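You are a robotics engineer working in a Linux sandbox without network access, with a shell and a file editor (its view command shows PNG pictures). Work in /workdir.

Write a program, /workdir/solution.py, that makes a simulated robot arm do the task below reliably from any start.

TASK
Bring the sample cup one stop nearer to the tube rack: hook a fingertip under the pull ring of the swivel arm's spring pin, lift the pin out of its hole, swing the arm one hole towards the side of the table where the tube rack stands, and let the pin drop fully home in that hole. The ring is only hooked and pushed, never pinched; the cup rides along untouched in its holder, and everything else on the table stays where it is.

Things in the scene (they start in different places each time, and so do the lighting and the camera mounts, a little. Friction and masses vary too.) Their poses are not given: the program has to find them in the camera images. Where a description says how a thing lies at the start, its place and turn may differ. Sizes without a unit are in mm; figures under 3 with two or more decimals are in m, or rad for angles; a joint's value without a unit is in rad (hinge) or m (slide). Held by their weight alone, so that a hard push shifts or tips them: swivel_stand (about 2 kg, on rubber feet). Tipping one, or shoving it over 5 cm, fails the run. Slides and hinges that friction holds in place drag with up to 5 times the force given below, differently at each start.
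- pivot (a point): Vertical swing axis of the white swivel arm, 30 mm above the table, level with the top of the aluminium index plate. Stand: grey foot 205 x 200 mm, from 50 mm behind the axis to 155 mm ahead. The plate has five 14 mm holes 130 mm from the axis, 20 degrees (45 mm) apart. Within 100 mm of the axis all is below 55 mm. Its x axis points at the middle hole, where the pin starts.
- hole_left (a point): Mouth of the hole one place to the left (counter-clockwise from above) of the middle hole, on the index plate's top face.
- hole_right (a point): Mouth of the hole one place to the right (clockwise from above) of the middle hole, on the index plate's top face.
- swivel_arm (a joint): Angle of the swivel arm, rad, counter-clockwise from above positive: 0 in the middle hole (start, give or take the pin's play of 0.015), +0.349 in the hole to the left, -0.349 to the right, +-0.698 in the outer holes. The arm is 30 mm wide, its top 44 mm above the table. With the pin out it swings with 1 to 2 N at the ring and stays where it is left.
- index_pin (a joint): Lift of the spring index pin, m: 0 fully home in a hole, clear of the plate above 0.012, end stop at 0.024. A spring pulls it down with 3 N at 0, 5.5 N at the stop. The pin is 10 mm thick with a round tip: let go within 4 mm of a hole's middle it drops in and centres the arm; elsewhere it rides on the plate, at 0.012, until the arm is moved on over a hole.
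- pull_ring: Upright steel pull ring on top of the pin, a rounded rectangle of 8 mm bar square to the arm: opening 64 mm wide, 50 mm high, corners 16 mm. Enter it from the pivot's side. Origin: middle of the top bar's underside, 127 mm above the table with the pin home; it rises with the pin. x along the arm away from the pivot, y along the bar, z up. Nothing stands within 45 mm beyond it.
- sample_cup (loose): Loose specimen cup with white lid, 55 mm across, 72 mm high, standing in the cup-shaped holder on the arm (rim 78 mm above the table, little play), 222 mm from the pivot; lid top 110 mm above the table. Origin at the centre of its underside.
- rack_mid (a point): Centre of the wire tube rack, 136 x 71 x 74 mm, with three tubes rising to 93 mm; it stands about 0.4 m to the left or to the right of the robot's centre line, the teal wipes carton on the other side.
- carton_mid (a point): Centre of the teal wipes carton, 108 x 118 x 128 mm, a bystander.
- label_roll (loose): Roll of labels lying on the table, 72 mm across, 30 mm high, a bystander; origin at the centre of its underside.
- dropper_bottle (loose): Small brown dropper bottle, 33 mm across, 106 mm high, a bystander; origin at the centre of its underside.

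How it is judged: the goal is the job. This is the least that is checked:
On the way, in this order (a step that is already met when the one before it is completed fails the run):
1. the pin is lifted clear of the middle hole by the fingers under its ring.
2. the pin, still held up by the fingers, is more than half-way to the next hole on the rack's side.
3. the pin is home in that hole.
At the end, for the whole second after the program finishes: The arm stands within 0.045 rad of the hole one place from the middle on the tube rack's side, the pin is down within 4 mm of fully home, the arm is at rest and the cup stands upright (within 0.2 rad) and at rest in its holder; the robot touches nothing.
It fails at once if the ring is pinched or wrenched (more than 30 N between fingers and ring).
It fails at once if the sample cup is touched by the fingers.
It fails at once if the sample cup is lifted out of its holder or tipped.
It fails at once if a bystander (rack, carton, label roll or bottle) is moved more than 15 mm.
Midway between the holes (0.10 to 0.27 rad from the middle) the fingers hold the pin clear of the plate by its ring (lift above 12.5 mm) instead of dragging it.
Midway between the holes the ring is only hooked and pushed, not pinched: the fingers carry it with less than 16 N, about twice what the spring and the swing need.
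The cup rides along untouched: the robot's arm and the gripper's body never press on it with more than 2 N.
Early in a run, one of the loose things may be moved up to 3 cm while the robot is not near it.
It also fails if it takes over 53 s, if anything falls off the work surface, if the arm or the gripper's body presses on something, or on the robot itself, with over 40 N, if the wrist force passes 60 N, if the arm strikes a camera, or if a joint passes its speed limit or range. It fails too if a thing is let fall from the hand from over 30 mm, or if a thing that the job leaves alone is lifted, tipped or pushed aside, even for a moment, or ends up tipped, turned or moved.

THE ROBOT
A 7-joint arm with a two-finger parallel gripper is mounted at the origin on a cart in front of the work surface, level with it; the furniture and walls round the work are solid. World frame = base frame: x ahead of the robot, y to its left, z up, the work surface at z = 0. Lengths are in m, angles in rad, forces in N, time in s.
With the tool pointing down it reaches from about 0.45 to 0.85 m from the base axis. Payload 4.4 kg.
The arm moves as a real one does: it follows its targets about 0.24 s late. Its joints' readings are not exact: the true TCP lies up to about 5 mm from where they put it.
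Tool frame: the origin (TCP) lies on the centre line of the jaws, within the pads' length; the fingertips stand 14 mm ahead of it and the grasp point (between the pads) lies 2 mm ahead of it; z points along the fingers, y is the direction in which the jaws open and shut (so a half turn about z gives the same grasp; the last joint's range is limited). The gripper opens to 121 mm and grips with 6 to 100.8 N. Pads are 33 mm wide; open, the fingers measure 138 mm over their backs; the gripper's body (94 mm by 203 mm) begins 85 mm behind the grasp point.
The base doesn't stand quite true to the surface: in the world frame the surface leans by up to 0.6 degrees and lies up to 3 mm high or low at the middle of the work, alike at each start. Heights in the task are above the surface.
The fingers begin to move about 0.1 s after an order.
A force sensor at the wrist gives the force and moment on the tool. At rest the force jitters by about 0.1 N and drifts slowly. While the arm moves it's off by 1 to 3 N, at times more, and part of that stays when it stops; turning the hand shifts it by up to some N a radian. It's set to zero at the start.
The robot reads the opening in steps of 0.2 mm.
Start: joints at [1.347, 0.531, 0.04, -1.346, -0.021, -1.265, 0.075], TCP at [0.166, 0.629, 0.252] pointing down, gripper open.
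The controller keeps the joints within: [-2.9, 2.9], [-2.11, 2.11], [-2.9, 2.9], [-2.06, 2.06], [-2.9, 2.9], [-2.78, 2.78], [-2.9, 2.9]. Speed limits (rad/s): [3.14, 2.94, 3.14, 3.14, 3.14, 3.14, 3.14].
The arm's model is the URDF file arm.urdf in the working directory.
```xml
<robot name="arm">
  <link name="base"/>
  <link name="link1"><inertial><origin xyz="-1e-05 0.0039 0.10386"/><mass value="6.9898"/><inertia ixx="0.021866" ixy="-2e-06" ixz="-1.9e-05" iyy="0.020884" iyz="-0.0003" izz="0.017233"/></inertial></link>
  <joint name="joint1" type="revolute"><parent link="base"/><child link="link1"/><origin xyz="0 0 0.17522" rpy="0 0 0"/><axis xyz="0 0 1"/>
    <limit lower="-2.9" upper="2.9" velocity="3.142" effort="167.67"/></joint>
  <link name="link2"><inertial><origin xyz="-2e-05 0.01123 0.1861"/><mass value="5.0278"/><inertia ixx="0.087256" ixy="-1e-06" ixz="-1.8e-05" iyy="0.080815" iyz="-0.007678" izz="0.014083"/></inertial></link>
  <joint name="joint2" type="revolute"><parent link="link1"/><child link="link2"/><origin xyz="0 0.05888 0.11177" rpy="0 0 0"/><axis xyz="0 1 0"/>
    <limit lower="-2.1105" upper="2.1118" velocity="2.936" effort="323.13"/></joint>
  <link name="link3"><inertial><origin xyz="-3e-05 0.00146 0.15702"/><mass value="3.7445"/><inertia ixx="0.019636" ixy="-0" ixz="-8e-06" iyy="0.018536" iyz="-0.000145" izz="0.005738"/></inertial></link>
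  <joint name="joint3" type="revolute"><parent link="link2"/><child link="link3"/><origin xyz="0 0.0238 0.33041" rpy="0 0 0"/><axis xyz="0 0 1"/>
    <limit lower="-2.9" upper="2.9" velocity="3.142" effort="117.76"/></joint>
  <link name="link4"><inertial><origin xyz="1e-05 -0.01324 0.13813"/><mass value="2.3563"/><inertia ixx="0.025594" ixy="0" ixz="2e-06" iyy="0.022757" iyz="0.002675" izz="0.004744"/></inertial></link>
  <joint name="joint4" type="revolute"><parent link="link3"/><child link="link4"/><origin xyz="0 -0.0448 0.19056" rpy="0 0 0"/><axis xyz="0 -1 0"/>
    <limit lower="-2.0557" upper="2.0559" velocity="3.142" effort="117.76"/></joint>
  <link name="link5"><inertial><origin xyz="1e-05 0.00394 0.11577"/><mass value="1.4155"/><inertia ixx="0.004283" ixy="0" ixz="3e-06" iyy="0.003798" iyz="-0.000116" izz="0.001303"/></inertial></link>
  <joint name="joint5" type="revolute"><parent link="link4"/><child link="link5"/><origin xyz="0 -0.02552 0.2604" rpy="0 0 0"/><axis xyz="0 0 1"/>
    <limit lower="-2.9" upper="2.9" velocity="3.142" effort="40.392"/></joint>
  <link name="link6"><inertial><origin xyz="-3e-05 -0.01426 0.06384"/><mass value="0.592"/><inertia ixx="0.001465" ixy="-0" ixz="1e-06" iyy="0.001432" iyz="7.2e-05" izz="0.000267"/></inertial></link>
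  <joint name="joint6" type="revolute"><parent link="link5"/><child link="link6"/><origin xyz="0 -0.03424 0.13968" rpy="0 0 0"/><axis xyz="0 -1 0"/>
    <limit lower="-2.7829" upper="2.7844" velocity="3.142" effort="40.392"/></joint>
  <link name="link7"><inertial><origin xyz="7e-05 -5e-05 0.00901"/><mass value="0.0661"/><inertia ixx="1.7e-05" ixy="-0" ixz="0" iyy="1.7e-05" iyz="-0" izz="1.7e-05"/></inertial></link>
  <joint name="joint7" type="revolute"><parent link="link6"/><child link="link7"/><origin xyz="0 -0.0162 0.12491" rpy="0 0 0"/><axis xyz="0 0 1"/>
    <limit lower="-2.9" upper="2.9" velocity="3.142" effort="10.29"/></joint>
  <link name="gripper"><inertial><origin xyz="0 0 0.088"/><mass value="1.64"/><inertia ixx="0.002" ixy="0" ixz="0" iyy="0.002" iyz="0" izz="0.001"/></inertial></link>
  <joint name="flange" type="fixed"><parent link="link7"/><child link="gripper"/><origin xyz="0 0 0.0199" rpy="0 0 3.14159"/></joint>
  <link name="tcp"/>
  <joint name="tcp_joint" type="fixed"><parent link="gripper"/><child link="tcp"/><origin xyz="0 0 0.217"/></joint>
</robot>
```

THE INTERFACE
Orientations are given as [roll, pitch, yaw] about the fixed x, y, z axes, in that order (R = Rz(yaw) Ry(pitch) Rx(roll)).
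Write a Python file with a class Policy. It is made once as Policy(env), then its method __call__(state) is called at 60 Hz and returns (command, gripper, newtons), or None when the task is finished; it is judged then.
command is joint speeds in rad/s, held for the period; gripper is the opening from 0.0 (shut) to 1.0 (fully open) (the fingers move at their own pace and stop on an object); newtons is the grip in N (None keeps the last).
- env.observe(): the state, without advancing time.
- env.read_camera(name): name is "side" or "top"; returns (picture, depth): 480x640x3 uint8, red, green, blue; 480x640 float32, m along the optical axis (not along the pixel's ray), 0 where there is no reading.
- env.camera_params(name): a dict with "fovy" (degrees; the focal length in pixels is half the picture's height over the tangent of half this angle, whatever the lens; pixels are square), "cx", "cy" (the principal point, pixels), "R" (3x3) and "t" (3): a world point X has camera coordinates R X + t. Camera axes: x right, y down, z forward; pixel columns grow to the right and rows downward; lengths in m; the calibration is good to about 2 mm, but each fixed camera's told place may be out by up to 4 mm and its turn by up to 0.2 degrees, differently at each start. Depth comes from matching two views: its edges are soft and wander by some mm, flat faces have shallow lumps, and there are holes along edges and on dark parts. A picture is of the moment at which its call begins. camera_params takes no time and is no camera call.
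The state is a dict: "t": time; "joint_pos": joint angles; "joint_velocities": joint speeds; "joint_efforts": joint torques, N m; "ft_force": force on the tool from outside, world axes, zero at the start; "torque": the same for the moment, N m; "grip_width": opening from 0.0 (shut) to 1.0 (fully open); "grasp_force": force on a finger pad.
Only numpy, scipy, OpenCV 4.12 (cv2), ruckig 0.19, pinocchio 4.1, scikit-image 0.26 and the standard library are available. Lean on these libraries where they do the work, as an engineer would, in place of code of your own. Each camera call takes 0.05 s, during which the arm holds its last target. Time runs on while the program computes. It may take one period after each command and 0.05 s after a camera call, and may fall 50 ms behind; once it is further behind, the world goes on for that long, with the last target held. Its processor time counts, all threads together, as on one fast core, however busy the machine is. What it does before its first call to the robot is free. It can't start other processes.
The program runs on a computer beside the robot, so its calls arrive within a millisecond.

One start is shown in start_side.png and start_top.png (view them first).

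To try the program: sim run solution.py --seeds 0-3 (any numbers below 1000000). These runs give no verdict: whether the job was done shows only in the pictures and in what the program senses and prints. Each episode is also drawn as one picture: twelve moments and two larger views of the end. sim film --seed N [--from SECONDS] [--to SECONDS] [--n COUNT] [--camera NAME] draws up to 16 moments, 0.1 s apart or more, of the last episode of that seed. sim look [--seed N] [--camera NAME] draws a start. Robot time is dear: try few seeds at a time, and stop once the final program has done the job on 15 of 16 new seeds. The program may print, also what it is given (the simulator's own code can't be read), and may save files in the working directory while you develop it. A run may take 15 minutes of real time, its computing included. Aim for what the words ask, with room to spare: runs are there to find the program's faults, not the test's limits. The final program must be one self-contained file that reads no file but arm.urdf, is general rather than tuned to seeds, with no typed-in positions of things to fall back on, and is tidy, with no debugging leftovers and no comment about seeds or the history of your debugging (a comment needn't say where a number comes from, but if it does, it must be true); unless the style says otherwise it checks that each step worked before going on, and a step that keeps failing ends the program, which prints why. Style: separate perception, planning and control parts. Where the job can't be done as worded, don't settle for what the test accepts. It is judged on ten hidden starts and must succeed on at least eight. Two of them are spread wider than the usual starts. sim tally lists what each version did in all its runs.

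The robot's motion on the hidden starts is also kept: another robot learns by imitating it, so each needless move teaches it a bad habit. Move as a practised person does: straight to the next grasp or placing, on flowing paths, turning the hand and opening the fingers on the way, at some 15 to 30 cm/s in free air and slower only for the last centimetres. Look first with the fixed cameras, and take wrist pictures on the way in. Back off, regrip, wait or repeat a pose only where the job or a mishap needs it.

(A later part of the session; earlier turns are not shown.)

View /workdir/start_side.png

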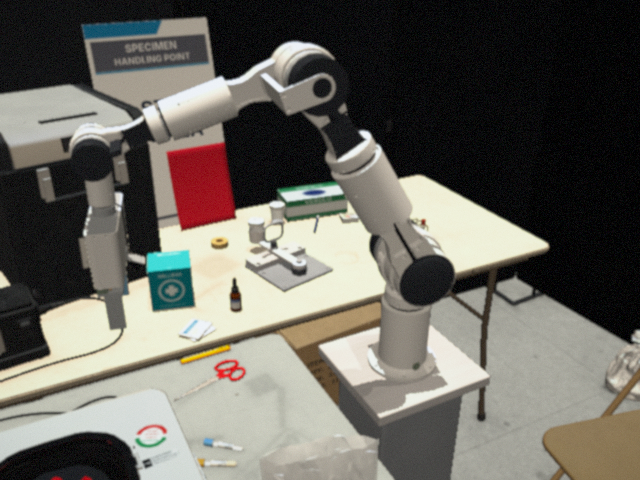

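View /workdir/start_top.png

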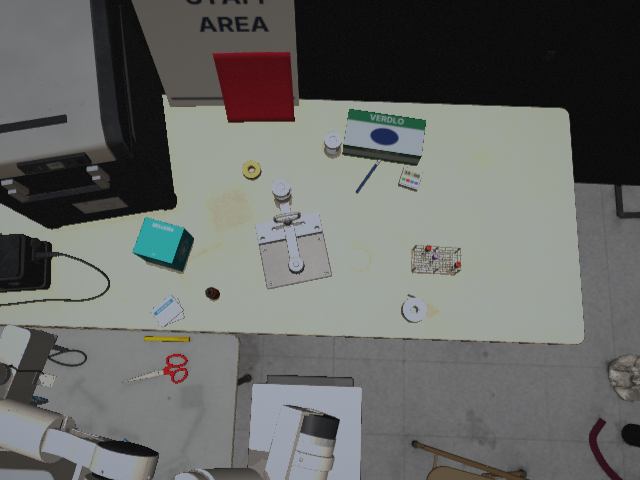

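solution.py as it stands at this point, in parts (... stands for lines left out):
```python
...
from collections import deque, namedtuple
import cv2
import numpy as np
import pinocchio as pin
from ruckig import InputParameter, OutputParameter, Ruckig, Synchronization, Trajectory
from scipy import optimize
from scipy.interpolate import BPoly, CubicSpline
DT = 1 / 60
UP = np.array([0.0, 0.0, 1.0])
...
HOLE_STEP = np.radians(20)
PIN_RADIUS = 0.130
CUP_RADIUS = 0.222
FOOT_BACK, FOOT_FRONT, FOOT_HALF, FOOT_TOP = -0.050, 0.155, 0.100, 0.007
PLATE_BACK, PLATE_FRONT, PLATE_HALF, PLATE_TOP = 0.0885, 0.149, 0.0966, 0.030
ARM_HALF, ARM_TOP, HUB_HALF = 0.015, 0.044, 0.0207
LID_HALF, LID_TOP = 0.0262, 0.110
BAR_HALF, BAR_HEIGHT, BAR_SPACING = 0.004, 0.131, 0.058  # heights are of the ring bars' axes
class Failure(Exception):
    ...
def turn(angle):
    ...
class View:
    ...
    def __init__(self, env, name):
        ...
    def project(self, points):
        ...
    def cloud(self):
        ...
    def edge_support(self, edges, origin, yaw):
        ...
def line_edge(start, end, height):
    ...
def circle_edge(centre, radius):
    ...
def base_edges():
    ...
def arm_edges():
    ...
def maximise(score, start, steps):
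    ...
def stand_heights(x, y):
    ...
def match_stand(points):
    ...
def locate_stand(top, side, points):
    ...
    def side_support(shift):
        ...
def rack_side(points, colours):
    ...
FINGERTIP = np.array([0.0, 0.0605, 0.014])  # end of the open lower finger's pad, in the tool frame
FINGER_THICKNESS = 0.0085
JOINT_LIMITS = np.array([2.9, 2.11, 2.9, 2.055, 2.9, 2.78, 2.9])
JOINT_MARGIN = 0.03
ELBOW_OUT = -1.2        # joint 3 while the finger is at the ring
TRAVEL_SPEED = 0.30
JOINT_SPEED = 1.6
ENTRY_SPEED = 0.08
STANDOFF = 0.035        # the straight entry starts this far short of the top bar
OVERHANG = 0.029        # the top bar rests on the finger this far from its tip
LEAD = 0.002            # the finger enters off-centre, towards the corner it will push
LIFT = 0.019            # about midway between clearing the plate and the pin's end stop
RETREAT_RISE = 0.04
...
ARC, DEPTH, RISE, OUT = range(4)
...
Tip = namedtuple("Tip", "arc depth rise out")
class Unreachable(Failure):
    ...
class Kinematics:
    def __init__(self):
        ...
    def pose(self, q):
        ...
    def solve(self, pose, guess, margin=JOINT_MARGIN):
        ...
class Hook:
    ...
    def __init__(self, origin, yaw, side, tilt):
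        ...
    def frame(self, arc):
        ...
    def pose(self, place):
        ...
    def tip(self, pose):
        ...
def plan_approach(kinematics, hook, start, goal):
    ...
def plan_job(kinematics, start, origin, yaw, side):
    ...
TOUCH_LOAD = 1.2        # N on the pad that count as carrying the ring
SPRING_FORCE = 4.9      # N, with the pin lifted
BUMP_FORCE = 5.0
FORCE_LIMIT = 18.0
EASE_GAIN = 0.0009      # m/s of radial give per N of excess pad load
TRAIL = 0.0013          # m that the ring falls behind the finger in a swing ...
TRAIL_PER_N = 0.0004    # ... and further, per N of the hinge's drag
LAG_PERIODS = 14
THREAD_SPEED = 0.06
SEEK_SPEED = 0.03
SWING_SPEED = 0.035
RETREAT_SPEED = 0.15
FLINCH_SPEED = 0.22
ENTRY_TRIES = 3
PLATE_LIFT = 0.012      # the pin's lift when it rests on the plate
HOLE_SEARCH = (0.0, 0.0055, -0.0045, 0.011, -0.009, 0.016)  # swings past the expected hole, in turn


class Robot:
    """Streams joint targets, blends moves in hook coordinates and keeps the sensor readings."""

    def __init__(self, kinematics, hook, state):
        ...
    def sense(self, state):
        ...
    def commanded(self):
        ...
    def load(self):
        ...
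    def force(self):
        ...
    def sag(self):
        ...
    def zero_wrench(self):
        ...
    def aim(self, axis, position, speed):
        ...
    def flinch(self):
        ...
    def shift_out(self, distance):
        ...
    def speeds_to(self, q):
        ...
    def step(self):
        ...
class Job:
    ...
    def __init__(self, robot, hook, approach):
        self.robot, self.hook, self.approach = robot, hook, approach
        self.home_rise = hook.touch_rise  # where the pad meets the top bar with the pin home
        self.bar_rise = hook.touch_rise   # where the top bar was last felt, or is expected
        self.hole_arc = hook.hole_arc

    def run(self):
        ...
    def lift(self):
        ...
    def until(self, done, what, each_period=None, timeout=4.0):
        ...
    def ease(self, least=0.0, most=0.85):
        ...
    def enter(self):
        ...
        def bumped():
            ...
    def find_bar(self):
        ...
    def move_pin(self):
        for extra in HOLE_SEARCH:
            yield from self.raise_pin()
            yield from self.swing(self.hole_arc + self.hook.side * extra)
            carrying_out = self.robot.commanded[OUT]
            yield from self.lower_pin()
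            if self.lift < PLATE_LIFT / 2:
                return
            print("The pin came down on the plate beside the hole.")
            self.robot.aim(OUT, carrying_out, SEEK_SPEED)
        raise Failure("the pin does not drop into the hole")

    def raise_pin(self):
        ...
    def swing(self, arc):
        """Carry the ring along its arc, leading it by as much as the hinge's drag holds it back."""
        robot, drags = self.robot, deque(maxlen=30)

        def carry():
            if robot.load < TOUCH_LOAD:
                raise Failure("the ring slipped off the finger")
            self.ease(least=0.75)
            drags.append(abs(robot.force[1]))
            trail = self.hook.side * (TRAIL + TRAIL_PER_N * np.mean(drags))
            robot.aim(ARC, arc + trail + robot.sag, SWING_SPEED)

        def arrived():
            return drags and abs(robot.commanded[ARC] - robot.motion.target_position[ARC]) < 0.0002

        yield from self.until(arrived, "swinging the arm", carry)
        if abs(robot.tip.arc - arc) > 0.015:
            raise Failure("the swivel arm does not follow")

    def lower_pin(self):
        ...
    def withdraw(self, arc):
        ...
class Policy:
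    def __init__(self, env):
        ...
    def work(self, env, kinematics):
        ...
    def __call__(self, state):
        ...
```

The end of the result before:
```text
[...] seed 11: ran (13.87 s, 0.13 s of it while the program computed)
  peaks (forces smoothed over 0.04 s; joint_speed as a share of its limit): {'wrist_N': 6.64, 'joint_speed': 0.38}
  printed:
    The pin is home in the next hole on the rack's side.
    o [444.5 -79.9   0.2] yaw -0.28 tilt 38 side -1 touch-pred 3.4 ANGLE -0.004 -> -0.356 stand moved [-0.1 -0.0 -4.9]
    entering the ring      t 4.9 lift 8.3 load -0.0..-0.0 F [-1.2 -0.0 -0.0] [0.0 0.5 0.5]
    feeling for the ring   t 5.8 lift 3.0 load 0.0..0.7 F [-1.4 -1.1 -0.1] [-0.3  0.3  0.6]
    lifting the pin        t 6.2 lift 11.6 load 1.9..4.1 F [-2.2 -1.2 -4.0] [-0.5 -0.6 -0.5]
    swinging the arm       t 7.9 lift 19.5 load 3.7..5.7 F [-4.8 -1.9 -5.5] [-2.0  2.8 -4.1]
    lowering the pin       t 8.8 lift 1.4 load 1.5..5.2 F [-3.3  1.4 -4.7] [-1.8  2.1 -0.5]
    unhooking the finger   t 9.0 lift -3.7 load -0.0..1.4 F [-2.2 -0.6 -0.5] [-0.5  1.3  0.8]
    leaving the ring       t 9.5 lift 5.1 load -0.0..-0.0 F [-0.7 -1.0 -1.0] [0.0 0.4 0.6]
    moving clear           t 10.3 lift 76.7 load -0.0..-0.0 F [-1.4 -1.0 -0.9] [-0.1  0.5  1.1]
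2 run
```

```bash
cd /workdir; python3 - <<'E'
s=open('solution.py').read()
def rep(a,b):
    global s
    assert s.count(a)==1,a
    s=s.replace(a,b)
rep("robot, drags = self.robot, deque(maxlen=30)","robot, drags = self.robot, []")
rep("""            trail = self.hook.side * (TRAIL + TRAIL_PER_N * np.mean(drags))""","""            self.drag = max(self.drag, np.mean(drags[-40:]))
            trail = self.hook.side * (TRAIL + TRAIL_PER_N * self.drag)""")
rep("""            return drags and abs(robot.commanded[ARC] - robot.motion.target_position[ARC]) < 0.0002""","""            sag_known = len(drags) * DT > 1.0
            return sag_known and abs(robot.commanded[ARC] - robot.motion.target_position[ARC]) < 0.0003""")
rep("""        self.hole_arc = hook.hole_arc
""","""        self.hole_arc = hook.hole_arc
        self.drag = 0.0
""")
rep("""            self.robot.aim(OUT, carrying_out, SEEK_SPEED)
""","""            self.robot.aim(OUT, carrying_out, SEEK_SPEED)
            self.robot.aim(ARC, self.robot.tip.arc, SWING_SPEED)
""")
rep("self.lift < PLATE_LIFT / 2","self.lift < HOME_LIFT")
rep("HOLE_SEARCH = (","HOME_LIFT = 0.007       # a ring that follows the finger down past this has its pin in a hole\nHOLE_SEARCH = (")
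open('solution.py','w').write(s)
E
python3 mk.py dev.py 3,6,0; sim run dev.py --seeds 2| grep -v drawn; python3 mk.py dev.py 0,0,0 50 "HOLE_SEARCH=tuple(h+0.006 for h in HOLE_SEARCH)"; sim run dev.py --seeds 12| grep -v drawn; cat solution.py
```

```text
seed 2: ran (20.56 s, 0.12 s of it while the program computed)
  peaks (forces smoothed over 0.04 s; joint_speed as a share of its limit): {'wrist_N': 9.2, 'joint_speed': 0.37}
  printed:
    The pin came down on the plate beside the hole.
    The pin came down on the plate beside the hole.
    The pin came down on the plate beside the hole.
    The pin is home in the next hole on the rack's side.
    o [425.2 -24.4  -0.7] yaw -0.24 tilt 35 side -1 touch-pred -8.6 ANGLE 0.000 -> -0.368 stand moved [2.1 0.4 2.4]
    entering the ring      t 5.1 lift 9.4 load -0.0..-0.0 F [-0.5 -0.3 -1.3] [0.5 0.8 0.3]
    feeling for the ring   t 5.6 lift -6.9 load 0.0..0.8 F [-0.7 -0.4 -1.0] [ 0.1  0.8 -0.7]
    lifting the pin        t 6.1 lift 11.9 load 1.9..6.4 F [-4.6 -0.7 -4.7] [-0.7  0.3 -0.9]
    swinging the arm       t 7.8 lift 19.1 load 4.7..7.4 F [-5.9 -1.8 -6.1] [-2.3  5.1 -4.4]
    lowering the pin       t 8.3 lift 15.4 load 1.5..5.6 F [-3.8  2.9 -5.2] [-3.1  4.3 -2.8]
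    lifting the pin        t 9.1 lift 16.0 load -0.2..2.4 F [-3.0 -0.4 -2.3] [ 1.0  2.5 -0.4]
    swinging the arm       t 10.1 lift 19.1 load 2.7..6.7 F [-5.2 -0.8 -5.4] [-0.4  3.8 -1.7]
    lowering the pin       t 10.6 lift 13.6 load 1.8..6.8 F [-5.1  1.2 -5.3] [-3.6  3.8 -1.7]
    lifting the pin        t 11.4 lift 13.0 load -0.1..1.3 F [-3.3 -0.4 -1.2] [ 0.5  1.2 -0.0]
    swinging the arm       t 12.4 lift 18.7 load 2.5..7.5 F [-5.0 -5.9 -5.6] [-0.2 -0.4 -1.3]
    lowering the pin       t 12.9 lift 14.3 load 1.5..7.6 F [-5.0 -6.1 -5.2] [-3.7 -2.3 -0.8]
    lifting the pin        t 13.7 lift 14.5 load -0.1..2.0 F [-3.3 -1.7 -1.2] [0.3 0.4 0.0]
    swinging the arm       t 14.7 lift 19.1 load 2.7..6.2 F [-4.6 -1.0 -5.7] [ 0.2  4.9 -1.6]
    lowering the pin       t 15.5 lift 6.8 load 1.2..5.2 F [-3.7  1.0 -5.2] [-2.2  4.6  0.3]
    unhooking the finger   t 15.6 lift 2.2 load -0.1..1.1 F [-2.0  0.2 -0.2] [-0.9  0.9  0.3]
    leaving the ring       t 16.2 lift 12.3 load -0.0..-0.0 F [-0.7 -0.1 -1.2] [ 1.2  0.6 -0.1]
    moving clear           t 17.0 lift 92.1 load -0.0..-0.0 F [-0.7 -1.0 -1.1] [0.6 0.5 0.7]
1 run
seed 12: ran (14.64 s, 0.14 s of it while the program computed)
  peaks (forces smoothed over 0.04 s; joint_speed as a share of its limit): {'wrist_N': 6.8, 'joint_speed': 0.46}
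  printed:
    The pin is home in the next hole on the rack's side.
    o [487.2 121.6  -0.7] yaw -0.19 tilt 46 side -1 touch-pred 3.1 ANGLE 0.000 -> -0.356 stand moved [-1.7 -1.8 11.9]
    entering the ring      t 5.5 lift 3.7 load 0.0..0.0 F [-0.7 -0.5 -0.3] [0.1 0.1 0.1]
    feeling for the ring   t 6.5 lift 2.5 load 0.0..0.0 F [-0.5 -0.8 -1.3] [ 0.6 -0.2  0.4]
    lifting the pin        t 6.9 lift 11.6 load 1.3..4.1 F [-0.8 -1.4 -4.2] [ 0.7 -0.7 -0.8]
    swinging the arm       t 8.7 lift 19.1 load 4.2..5.7 F [-3.2 -1.9 -5.6] [-0.8  4.0 -4.1]
    lowering the pin       t 9.6 lift 3.2 load 1.2..5.5 F [-3.0  0.6 -5.2] [-0.6  3.6 -0.3]
    unhooking the finger   t 9.8 lift -2.8 load -0.0..1.2 F [-1.2 -0.4 -0.2] [ 0.2  0.7 -0.0]
    leaving the ring       t 10.3 lift 3.0 load 0.0..0.0 F [ 0.0 -0.8 -1.2] [ 1.4 -0.3  0.2]
    moving clear           t 11.1 lift 68.0 load -0.0..-0.0 F [-0.7 -1.5 -1.1] [1.4 0.0 0.8]
1 run
"""Move the swivel arm one hole towards the tube rack, hooking its pin's ring with one finger.

The open hand leans back towards the pivot and slides its lower finger through the ring. Using
the lower finger and swinging the elbow out both help the arm to lean the hand this near its base.
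The robot hides the stand from the cameras while it works, so each step is checked by touch.
"""
from collections import deque, namedtuple

import cv2
import numpy as np
import pinocchio as pin
from ruckig import InputParameter, OutputParameter, Ruckig, Synchronization, Trajectory
from scipy import optimize
from scipy.interpolate import BPoly, CubicSpline

DT = 1 / 60
UP = np.array([0.0, 0.0, 1.0])

# The stand's frame: origin on the table under the pivot, x towards the middle hole.
HOLE_STEP = np.radians(20)
PIN_RADIUS = 0.130
CUP_RADIUS = 0.222
FOOT_BACK, FOOT_FRONT, FOOT_HALF, FOOT_TOP = -0.050, 0.155, 0.100, 0.007
PLATE_BACK, PLATE_FRONT, PLATE_HALF, PLATE_TOP = 0.0885, 0.149, 0.0966, 0.030
ARM_HALF, ARM_TOP, HUB_HALF = 0.015, 0.044, 0.0207
LID_HALF, LID_TOP = 0.0262, 0.110
BAR_HALF, BAR_HEIGHT, BAR_SPACING = 0.004, 0.131, 0.058  # heights are of the ring bars' axes


class Failure(Exception):
    """A step that cannot be completed; the message says why."""


def turn(angle):
    return pin.rpy.rpyToMatrix(0.0, 0.0, float(angle))


# ---------------------------------------------------------------- perception

class View:
    """One colour and depth picture with its camera's geometry."""

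    def __init__(self, env, name):
        self.picture, self.depth = env.read_camera(name)
        params = env.camera_params(name)
        self.R, self.t = np.asarray(params["R"]), np.asarray(params["t"])
        self.focal = self.depth.shape[0] / 2 / np.tan(np.radians(params["fovy"]) / 2)
        self.centre = np.array([params["cx"], params["cy"]])
        smooth = cv2.GaussianBlur(np.log(self.picture.astype(np.float32) + 20), (0, 0), 0.6)
        self.gradients = [cv2.Sobel(smooth, -1, *order, scale=1 / 8) for order in ((1, 0), (0, 1))]

    def project(self, points):
        local = points @ self.R.T + self.t
        return local[..., :2] / local[..., 2:] * self.focal + self.centre

    def cloud(self):
        """Points as (x, y, height above the table), and their HSV colours."""
        rows, cols = np.nonzero(self.depth)
        rays = np.c_[(np.c_[cols, rows] - self.centre) / self.focal, np.ones(len(rows))]
        points = (rays * self.depth[rows, cols, None] - self.t) @ self.R
        x, y, z = points.T
        table = points[(x > 0.3) & (x < 0.9) & (abs(y) < 0.5) & (abs(z) < 0.025)][::5]
        if len(table) < 500:
            raise Failure("the table is not visible")
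        basis = np.c_[table[:, :2], np.ones(len(table))]
        inliers = slice(None)
        for tolerance in (0.010, 0.006, 0.005, 0.005):
            plane = np.linalg.lstsq(basis[inliers], table[inliers, 2], rcond=None)[0]
            inliers = abs(basis @ plane - table[:, 2]) < tolerance
        points[:, 2] -= points[:, :2] @ plane[:2] + plane[2]
        return points, cv2.cvtColor(self.picture, cv2.COLOR_RGB2HSV)[rows, cols]

    def edge_support(self, edges, origin, yaw):
        """Mean colour contrast (0 to 1) across the model edges placed at this pose."""
        ends = self.project(edges @ turn(yaw).T + origin)
        along = ends[1] - ends[0]
        along /= np.linalg.norm(along, axis=1, keepdims=True)
        pixels = ends[:1].astype(np.float32)
        gx, gy = (cv2.remap(g, pixels, None, cv2.INTER_LINEAR)[0] for g in self.gradients)
        contrast = np.linalg.norm(gx * along[:, 1:] - gy * along[:, :1], axis=1)
        return float(np.mean(contrast / (contrast + 0.15)))


def line_edge(start, end, height):
    """Edge samples, shape (2, n, 3): points, and the same points 1 mm further along."""
    start, end = np.r_[start, height], np.r_[end, height]
    length = np.linalg.norm(end - start)
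    points = start + np.linspace(0.05, 0.95, round(length / 0.005))[:, None] * (end - start)
    return np.stack([points, points + 0.001 * (end - start) / length])


def circle_edge(centre, radius):
    angles = np.linspace(0, 2 * np.pi, round(2 * np.pi * radius / 0.005), endpoint=False)
    spokes = np.c_[np.cos(angles), np.sin(angles), np.zeros_like(angles)]
    points = np.asarray(centre) + radius * spokes
    return np.stack([points, points + 0.001 * np.cross(UP, spokes)])


def base_edges():
    edges = [line_edge((FOOT_BACK, -FOOT_HALF), (FOOT_BACK, FOOT_HALF), FOOT_TOP)]
    for s in (1, -1):
        edges += [line_edge((FOOT_BACK, s * FOOT_HALF), (0.08, s * FOOT_HALF), FOOT_TOP),
                  line_edge((PLATE_BACK, s * PLATE_HALF), (PLATE_FRONT, s * PLATE_HALF), PLATE_TOP),
                  line_edge((PLATE_BACK, s * 0.025), (PLATE_BACK, s * PLATE_HALF), PLATE_TOP),
                  line_edge((PLATE_FRONT, s * 0.045), (PLATE_FRONT, s * PLATE_HALF), PLATE_TOP)]
        edges += [circle_edge(turn(s * k * HOLE_STEP) @ [PIN_RADIUS, 0, PLATE_TOP], 0.007)
                  for k in (1, 2)]
    return np.concatenate(edges, axis=1)


def arm_edges():
    edges = [circle_edge((0, 0, ARM_TOP), HUB_HALF), circle_edge((CUP_RADIUS, 0, LID_TOP), LID_HALF)]
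    edges += [line_edge((0.025, s * ARM_HALF), (0.115, s * ARM_HALF), ARM_TOP) for s in (1, -1)]
    return np.concatenate(edges, axis=1)


def maximise(score, start, steps):
    simplex = np.vstack([start, start + np.diag(steps)])
    result = optimize.minimize(lambda x: -score(x), start, method="Nelder-Mead",
                               options=dict(initial_simplex=simplex, xatol=2e-4, fatol=1e-3))
    return -result.fun, result.x


def stand_heights(x, y):
    """Height of the stand, as the depth camera sees it from above, at points of its frame."""
    on_foot = (x > FOOT_BACK) & (x < FOOT_FRONT) & (abs(y) < FOOT_HALF)
    on_arm = (x > 0) & (x < CUP_RADIUS) & (abs(y) < ARM_HALF) | (np.hypot(x, y) < HUB_HALF)
    on_ring = (abs(x - PIN_RADIUS) < 0.008) & (abs(y) < 0.04)
    on_lid = np.hypot(x - CUP_RADIUS, y) < LID_HALF
    return np.select([on_lid, on_ring, on_arm, on_foot & (x > PLATE_BACK), on_foot],
                     [LID_TOP, 0.09, ARM_TOP, PLATE_TOP, FOOT_TOP]).astype(np.float32)


def match_stand(points):
    """Rough (x, y, yaw) of the stand, from matching its shape to the table's height map."""
    cell, corner, shape, half, middle = 0.006, np.array([0.15, -0.54]), (150, 180), 30, 0.1
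    index = np.round((points[:, :2] - corner) / cell).astype(int)
    inside = np.all((index >= 0) & (index < shape), axis=1)
    flat = np.ravel_multi_index(index[inside].T, shape)
    total = np.bincount(flat, np.clip(points[inside, 2], 0, 0.13), np.prod(shape))
    count = np.bincount(flat, minlength=np.prod(shape))
    heights = (total / np.maximum(count, 1)).reshape(shape).astype(np.float32)
    gx, gy = np.mgrid[-half:half + 1, -half:half + 1] * cell
    matches = []
    for yaw in np.arange(-1.0, 1.01, 0.04):
        c, s = np.cos(yaw), np.sin(yaw)
        template = cv2.GaussianBlur(stand_heights(c * gx + s * gy + middle, c * gy - s * gx), (0, 0), 0.8)
        _, score, _, place = cv2.minMaxLoc(cv2.matchTemplate(heights, template, cv2.TM_CCOEFF_NORMED))
        xy = corner + (np.array(place[::-1]) + half) * cell - middle * np.array([c, s])
        matches.append((score, *xy, yaw))
    score, *pose = max(matches)
    if score < 0.6:
        raise Failure(f"no swivel stand found (best shape match {score:.2f})")
    return np.array(pose)


def locate_stand(top, side, points):
    """Origin and yaw of the stand: colour edges in each view, weighted by the cameras' accuracy."""
    edges = np.concatenate([base_edges(), arm_edges()], axis=1)
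    rough = match_stand(points)
    starts = rough + np.array([[0, 0, 0], [-4, 0, 0], [4, 0, 0], [0, 3, -25], [0, -3, 25]]) * 1e-3
    support, pose = max((maximise(lambda p: top.edge_support(edges, np.r_[p[:2], 0], p[2]),
                                  start, [0.003, 0.003, 0.02]) for start in starts),
                        key=lambda fit: fit[0])
    if support < 0.3:
        raise Failure(f"the stand's outline does not fit the picture (support {support:.2f})")
    origin, yaw = np.r_[pose[:2], 0], pose[2]

    def side_support(shift):
        return side.edge_support(edges, origin + shift @ side.R[:2], yaw)

    grid = np.mgrid[-6:7, -6:7].reshape(2, -1).T * 0.003
    support, shift = maximise(side_support, max(grid, key=side_support), [0.002, 0.002])
    side_weight = 1 / 0.0045 if support > 0.3 else 0.0
    rows = np.vstack([side.R[:2] * side_weight, top.R[:2] / 0.0035, UP / 0.002])
    correction = np.linalg.lstsq(rows, np.r_[shift * side_weight, 0, 0, 0], rcond=None)[0]
    return origin + correction, yaw


def rack_side(points, colours):
    """+1 if the tube rack is on the robot's left, else -1: it stands opposite the teal carton."""
    x, y, height = points.T
    hue, saturation, _ = colours.T
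    teal = ((x > 0.3) & (x < 0.9) & (abs(y) > 0.15) & (abs(y) < 0.65) & (height > 0.10)
            & (height < 0.15) & (hue > 72) & (hue < 108) & (saturation > 80))
    if teal.sum() < 150:
        raise Failure("cannot tell the rack's side: the teal carton opposite it is not visible")
    return -int(np.sign(np.median(y[teal])))


# ------------------------------------------------------------------ planning

FINGERTIP = np.array([0.0, 0.0605, 0.014])  # end of the open lower finger's pad, in the tool frame
FINGER_THICKNESS = 0.0085
JOINT_LIMITS = np.array([2.9, 2.11, 2.9, 2.055, 2.9, 2.78, 2.9])
JOINT_MARGIN = 0.03
ELBOW_OUT = -1.2        # joint 3 while the finger is at the ring
TRAVEL_SPEED = 0.30
JOINT_SPEED = 1.6
ENTRY_SPEED = 0.08
STANDOFF = 0.035        # the straight entry starts this far short of the top bar
OVERHANG = 0.029        # the top bar rests on the finger this far from its tip
LEAD = 0.002            # the finger enters off-centre, towards the corner it will push
LIFT = 0.019            # about midway between clearing the plate and the pin's end stop
RETREAT_RISE = 0.04

# Hook coordinates, all in m: along the pin's arc, along the finger, upwards, away from the pivot.
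ARC, DEPTH, RISE, OUT = range(4)
# The measured fingertip; `rise` and `out` count from its place when fully entered.
Tip = namedtuple("Tip", "arc depth rise out")


class Unreachable(Failure):
    pass


class Kinematics:
    def __init__(self):
        self.model = pin.buildModelFromUrdf("arm.urdf")
        self.data = self.model.createData()
        self.tcp = self.model.getFrameId("tcp")

    def pose(self, q):
        pin.framesForwardKinematics(self.model, self.data, q)
        return self.data.oMf[self.tcp].copy()

    def solve(self, pose, guess, margin=JOINT_MARGIN):
        """Joint angles for a TCP pose, with joint 3 kept as it is in the guess."""
        q, free = np.array(guess, dtype=float), [0, 1, 3, 4, 5, 6]
        for _ in range(40):
            error = pin.log6(self.pose(q).actInv(pose)).vector
            if np.linalg.norm(error) < 1e-6:
                if np.all(abs(q) <= JOINT_LIMITS - margin):
                    return q
                break
            jacobian = pin.computeFrameJacobian(self.model, self.data, q, self.tcp)[:, free]
            step = np.linalg.solve(jacobian.T @ jacobian + 1e-6 * np.eye(6), jacobian.T @ error)
            q[free] += step / max(1.0, abs(step).max() / 0.2)
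        raise Unreachable("the hand's pose is out of the arm's reach")


class Hook:
    """Hand poses around the ring, for a finger leaning `tilt` from the vertical."""

    def __init__(self, origin, yaw, side, tilt):
        self.origin, self.yaw, self.side = origin, yaw, side
        self.sin, self.cos = np.sin(tilt), np.cos(tilt)
        self.along = np.array([self.sin, 0, -self.cos])
        self.normal = np.array([self.cos, 0, self.sin])
< truncated lines 290-301 >
...self, place):
        frame = self.frame(place[ARC])
        tip = ([PIN_RADIUS + place[OUT], self.side * LEAD, BAR_HEIGHT + place[RISE]]
               + place[DEPTH] * self.along - self.gap * self.normal)
        hand = frame @ np.c_[np.cross(self.along, self.normal), -self.normal, self.along]
        return pin.SE3(hand, self.origin + frame @ tip - hand @ FINGERTIP)

    def tip(self, pose):
        x, y, z = turn(-self.yaw) @ (pose.act(FINGERTIP) - self.origin)
        radius = np.hypot(x, y)
        angle = np.arctan2(y, x) - self.side * LEAD / radius
        offset = np.array([radius - PIN_RADIUS, 0, z - BAR_HEIGHT]) + self.gap * self.normal
        out, _, rise = offset - self.depth * self.along
        return Tip(angle * PIN_RADIUS, offset @ self.along, rise, out)


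def plan_approach(kinematics, hook, start, goal):
    """Joint targets, one per period, along one curve that ends moving along the finger."""
    first, last = kinematics.pose(start), kinematics.pose(goal)
    lead_in = last.translation - 0.11 * last.rotation[:, 2]
    lead_out = (first.translation + lead_in) / 2
    lead_out[:2] *= np.linalg.norm(first.translation[:2]) / np.linalg.norm(lead_out[:2])  # round the base
    curve = BPoly(np.array([first.translation, lead_out, lead_in, last.translation])[:, None], [0, 1])
    points = curve(np.linspace(0, 1, 60))
    distance = np.r_[0, np.cumsum(np.linalg.norm(np.diff(points, axis=0), axis=1))]
    progress = np.clip(distance / (distance[-1] - 0.01), 0, 1)
    path = []
    for point, blend in zip(points, progress ** 2 * (3 - 2 * progress)):
        guess = start + blend * (goal - start)
        path.append(kinematics.solve(pin.SE3(kinematics.pose(guess).rotation, point), guess))

    steepest = np.max(abs(np.diff(path, axis=0)) / np.diff(distance)[:, None])
    speed = min(TRAVEL_SPEED, JOINT_SPEED / steepest)
    if speed < ENTRY_SPEED:
        raise Unreachable("the approach passes a singularity")
    timing, profile = InputParameter(1), Trajectory(1)
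    timing.current_position, timing.target_position = [0], [distance[-1]]
    timing.target_velocity = [ENTRY_SPEED]
    timing.max_velocity, timing.max_acceleration, timing.max_jerk = [speed], [0.7], [3.0]
    timing.min_acceleration = [-0.3]
    Ruckig(1).calculate(timing, profile)
    times = np.arange(profile.duration, 0, -DT)[::-1]
    return CubicSpline(distance, path)([profile.at_time(t)[0][0] for t in times])


def plan_job(kinematics, start, origin, yaw, side):
    """The flattest hook that the arm can hold all through the job, and the approach to it."""
    elbow_out_posture = [0.7, 0.8, ELBOW_OUT, -1.95, 1.7, -0.8, 0.0]
    for tilt in np.radians(np.arange(50, 23, -1)):
        hook = Hook(origin, yaw, side, tilt)
        try:
            goal = kinematics.solve(hook.pose(hook.entry), elbow_out_posture)
            for arc in (0, hook.hole_arc):
                for depth, rise in ((hook.depth, 0), (-STANDOFF, 0), (-STANDOFF, RETREAT_RISE)):
                    kinematics.solve(hook.pose([arc, depth, rise, 0]), goal)
            return hook, plan_approach(kinematics, hook, start, goal)
        except Unreachable:
            continue
    raise Failure("the arm cannot lean the hand far enough to hook the ring")


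# ------------------------------------------------------------------- control

TOUCH_LOAD = 1.2        # N on the pad that count as carrying the ring
SPRING_FORCE = 4.9      # N, with the pin lifted
BUMP_FORCE = 5.0
FORCE_LIMIT = 18.0
EASE_GAIN = 0.0009      # m/s of radial give per N of excess pad load
TRAIL = 0.0013          # m that the ring falls behind the finger in a swing ...
TRAIL_PER_N = 0.0004    # ... and further, per N of the hinge's drag
LAG_PERIODS = 14
THREAD_SPEED = 0.06
SEEK_SPEED = 0.03
SWING_SPEED = 0.035
RETREAT_SPEED = 0.15
FLINCH_SPEED = 0.22
ENTRY_TRIES = 3
PLATE_LIFT = 0.012      # the pin's lift when it rests on the plate
HOME_LIFT = 0.007       # a ring that follows the finger down past this has its pin in a hole
HOLE_SEARCH = (0.0, 0.0055, -0.0045, 0.011, -0.009, 0.016)  # swings past the expected hole, in turn


class Robot:
    """Streams joint targets, blends moves in hook coordinates and keeps the sensor readings."""

    def __init__(self, kinematics, hook, state):
        self.kinematics, self.hook = kinematics, hook
        self.target = np.array(state["joint_pos"])
        self.wrenches, self.loads = deque(maxlen=8), deque(maxlen=2)
        self.arcs, self.sags = deque(maxlen=LAG_PERIODS + 1), deque(maxlen=20)
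        self.wrench_zero = np.zeros((2, 3))
        self.ruckig, self.motion, self.output = Ruckig(4, DT), InputParameter(4), OutputParameter(4)
        self.motion.synchronization = Synchronization.No
        self.motion.current_position = self.motion.target_position = hook.entry.tolist()
        self.motion.current_velocity = [0, ENTRY_SPEED, 0, 0]
        self.motion.max_velocity = [ENTRY_SPEED] * 4
        self.motion.max_acceleration = [0.15, 0.8, 0.4, 0.4]
        self.motion.max_jerk = [1.5, 12.0, 4.0, 4.0]
        self.sense(state)

    def sense(self, state):
        self.tip = self.hook.tip(self.kinematics.pose(np.asarray(state["joint_pos"])))
        self.wrenches.append(np.array([state["ft_force"], state["torque"]]) @ self.hook.frame(self.tip.arc))
        self.loads.append(2 * state["grasp_force"])  # with one pad loaded, the reading is half its load
        self.arcs.append(self.commanded[ARC])
        self.sags.append(self.arcs[0] - self.tip.arc)

    @property
    def commanded(self):
        return self.motion.current_position

    @property
    def load(self):
        """Load on the finger: positive on its pad, negative on its back."""
        pitching_moment = (self.wrenches[-1] - self.wrench_zero)[1, 1]
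        return np.copysign(np.mean(self.loads), pitching_moment)

    @property
    def force(self):
        """Force on the hand in the swivel arm's axes."""
        return np.mean(self.wrenches, axis=0)[0] - self.wrench_zero[0]

    @property
    def sag(self):
        """How far the finger falls short along the arc, beyond the arm's usual lag."""
        return np.clip(np.mean(self.sags), -0.008, 0.008)

    def zero_wrench(self):
        self.wrench_zero = np.mean(self.wrenches, axis=0)

    def aim(self, axis, position, speed):
        positions, speeds = self.motion.target_position, self.motion.max_velocity
        positions[axis], speeds[axis] = position, speed
        self.motion.target_position, self.motion.max_velocity = positions, speeds

    def flinch(self):
        """Reverse along the finger at once, as the lagging arm is still moving in."""
        velocity = self.motion.current_velocity
        velocity[DEPTH] = -FLINCH_SPEED
        self.motion.current_velocity = velocity
        self.aim(DEPTH, -STANDOFF, RETREAT_SPEED)

    def shift_out(self, distance):
        self.aim(OUT, np.clip(self.motion.target_position[OUT] + distance, -0.006, 0.004), SEEK_SPEED)

    def speeds_to(self, q):
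        speeds, self.target = (q - self.target) / DT, q
        return speeds

    def step(self):
        self.ruckig.update(self.motion, self.output)
        self.output.pass_to_input(self.motion)
        return self.speeds_to(self.kinematics.solve(self.hook.pose(self.commanded), self.target, margin=0))


class Job:
    """The steps of the job, as generators of joint speeds."""

    def __init__(self, robot, hook, approach):
        self.robot, self.hook, self.approach = robot, hook, approach
        self.home_rise = hook.touch_rise  # where the pad meets the top bar with the pin home
        self.bar_rise = hook.touch_rise   # where the top bar was last felt, or is expected
        self.hole_arc = hook.hole_arc
        self.drag = 0.0

    def run(self):
        for q in self.approach:
            yield self.robot.speeds_to(q)
        try:
            yield from self.enter()
            yield from self.find_bar()
            yield from self.move_pin()
        except Failure as failure:
            print(f"Giving up: {failure}.")
            if self.robot.load > TOUCH_LOAD:
                yield from self.lower_pin()
            yield from self.withdraw(self.robot.tip.arc)
        else:
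            print("The pin is home in the next hole on the rack's side.")
            yield from self.withdraw(self.hole_arc)

    @property
    def lift(self):
        return self.robot.tip.rise - self.home_rise

    def until(self, done, what, each_period=None, timeout=4.0):
        for _ in range(round(timeout / DT)):
            if done():
                return
            if each_period:
                each_period()
            yield self.robot.step()
        raise Failure(f"timed out {what}")

    def ease(self, least=0.0, most=0.85):
        """Move radially so that the sloping pad neither wedges against the ring nor lets it slip.

        The pad's load is kept between two shares of what it would be without friction.
        """
        robot = self.robot
        if np.linalg.norm(robot.force) > FORCE_LIMIT:
            raise Failure("the ring resists with too much force")
        frictionless = SPRING_FORCE / self.hook.sin
        wanted = np.clip(robot.load, least * frictionless, most * frictionless)
        robot.shift_out(EASE_GAIN * (wanted - robot.load) * DT)

    def enter(self):
        """Slide the finger in under the top bar; after a bump, back out and shift away from it."""
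        robot, hook = self.robot, self.hook

        def bumped():
            return abs(robot.load) > TOUCH_LOAD or np.linalg.norm(robot.force) > BUMP_FORCE

        for _ in range(ENTRY_TRIES):
            robot.aim(DEPTH, hook.depth, THREAD_SPEED)
            yield from self.until(lambda: robot.commanded[DEPTH] > -0.003, "nearing the ring")
            robot.zero_wrench()
            yield from self.until(lambda: bumped() or robot.tip.depth > 0.012, "entering the ring")
            if not bumped():
                return
            print("The finger bumped the top of the ring; entering lower.")
            robot.flinch()
            yield from self.until(lambda: robot.tip.depth < -0.02, "backing out of the ring")
            self.bar_rise -= 0.009 / hook.sin
            robot.aim(RISE, self.bar_rise - hook.touch_rise, ENTRY_SPEED)
        raise Failure("the finger keeps bumping the ring")

    def find_bar(self):
        """Scoop upwards until the pad takes up the ring's top bar."""
        robot, hook = self.robot, self.hook
        robot.aim(RISE, self.bar_rise + 0.03, SEEK_SPEED)
        yield from self.until(lambda: robot.load > TOUCH_LOAD, "feeling for the ring", self.ease)
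        self.home_rise = self.bar_rise = robot.tip.rise + robot.tip.out * hook.cos / hook.sin
        # A late touch on the sloping pad mostly means a ring further out, which a smaller turn moves as far.
        further_out = 0.75 * (self.home_rise - hook.touch_rise) * hook.sin / hook.cos
        self.hole_arc *= PIN_RADIUS / (PIN_RADIUS + further_out)

    def move_pin(self):
        for extra in HOLE_SEARCH:
            yield from self.raise_pin()
            yield from self.swing(self.hole_arc + self.hook.side * extra)
            carrying_out = self.robot.commanded[OUT]
            yield from self.lower_pin()
            if self.lift < HOME_LIFT:
                return
            print("The pin came down on the plate beside the hole.")
            self.robot.aim(OUT, carrying_out, SEEK_SPEED)
            self.robot.aim(ARC, self.robot.tip.arc, SWING_SPEED)
        raise Failure("the pin does not drop into the hole")

    def raise_pin(self):
        self.robot.aim(RISE, self.home_rise + LIFT, SEEK_SPEED)
        yield from self.until(lambda: self.lift > PLATE_LIFT and self.robot.load > 2 * TOUCH_LOAD,
                              "lifting the pin", self.ease)

    def swing(self, arc):
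        """Carry the ring along its arc, leading it by as much as the hinge's drag holds it back."""
        robot, drags = self.robot, []

        def carry():
            if robot.load < TOUCH_LOAD:
                raise Failure("the ring slipped off the finger")
            self.ease(least=0.75)
            drags.append(abs(robot.force[1]))
            self.drag = max(self.drag, np.mean(drags[-40:]))
            trail = self.hook.side * (TRAIL + TRAIL_PER_N * self.drag)
            robot.aim(ARC, arc + trail + robot.sag, SWING_SPEED)

        def arrived():
            sag_known = len(drags) * DT > 1.0
            return sag_known and abs(robot.commanded[ARC] - robot.motion.target_position[ARC]) < 0.0003

        yield from self.until(arrived, "swinging the arm", carry)
        if abs(robot.tip.arc - arc) > 0.015:
            raise Failure("the swivel arm does not follow")

    def lower_pin(self):
        """Sink until the ring stops following: back at its first height only if the pin is in a hole."""
        robot = self.robot
        robot.shift_out(-0.0006)
        robot.aim(RISE, self.home_rise - self.hook.touch_rise, SEEK_SPEED)
        yield from self.until(lambda: robot.load < TOUCH_LOAD or self.lift < 0.001, "lowering the pin",
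                              lambda: self.ease(most=0.6))
        self.bar_rise = robot.tip.rise

    def withdraw(self, arc):
        """Drop to the middle of the opening, slide back out and rise clear."""
        robot = self.robot
        free_rise = self.bar_rise - self.hook.touch_rise
        robot.aim(RISE, free_rise, ENTRY_SPEED)
        robot.aim(ARC, arc, SWING_SPEED)
        yield from self.until(lambda: robot.commanded[RISE] < free_rise + 0.002, "unhooking the finger")
        robot.aim(DEPTH, -STANDOFF, RETREAT_SPEED)
        yield from self.until(lambda: robot.commanded[DEPTH] < -0.015, "leaving the ring")
        robot.aim(RISE, RETREAT_RISE, RETREAT_SPEED)
        robot.aim(OUT, 0, SEEK_SPEED)
        clear_rise = RETREAT_RISE + (STANDOFF + self.hook.depth) * self.hook.cos
        yield from self.until(lambda: robot.tip.rise > clear_rise - 0.004, "moving clear")
        if abs(robot.load) > TOUCH_LOAD:
            raise Failure("the finger is still touching something")


class Policy:
    def __init__(self, env):
        cv2.setNumThreads(1)
        self.commands = self.work(env, Kinematics())
        self.state = None

    def work(self, env, kinematics):
        try:
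            top, side = View(env, "top"), View(env, "side")
            points, colours = top.cloud()
            origin, yaw = locate_stand(top, side, points)
            start = np.array(self.state["joint_pos"])
            hook, approach = plan_job(kinematics, start, origin, yaw, rack_side(points, colours))
            robot = Robot(kinematics, hook, self.state)
            for speeds in Job(robot, hook, approach).run():
                yield speeds, 1.0, None
                robot.sense(self.state)
        except Failure as failure:
            print(f"Stopped: {failure}.")

    def __call__(self, state):
        self.state = state
        return next(self.commands, None)
```

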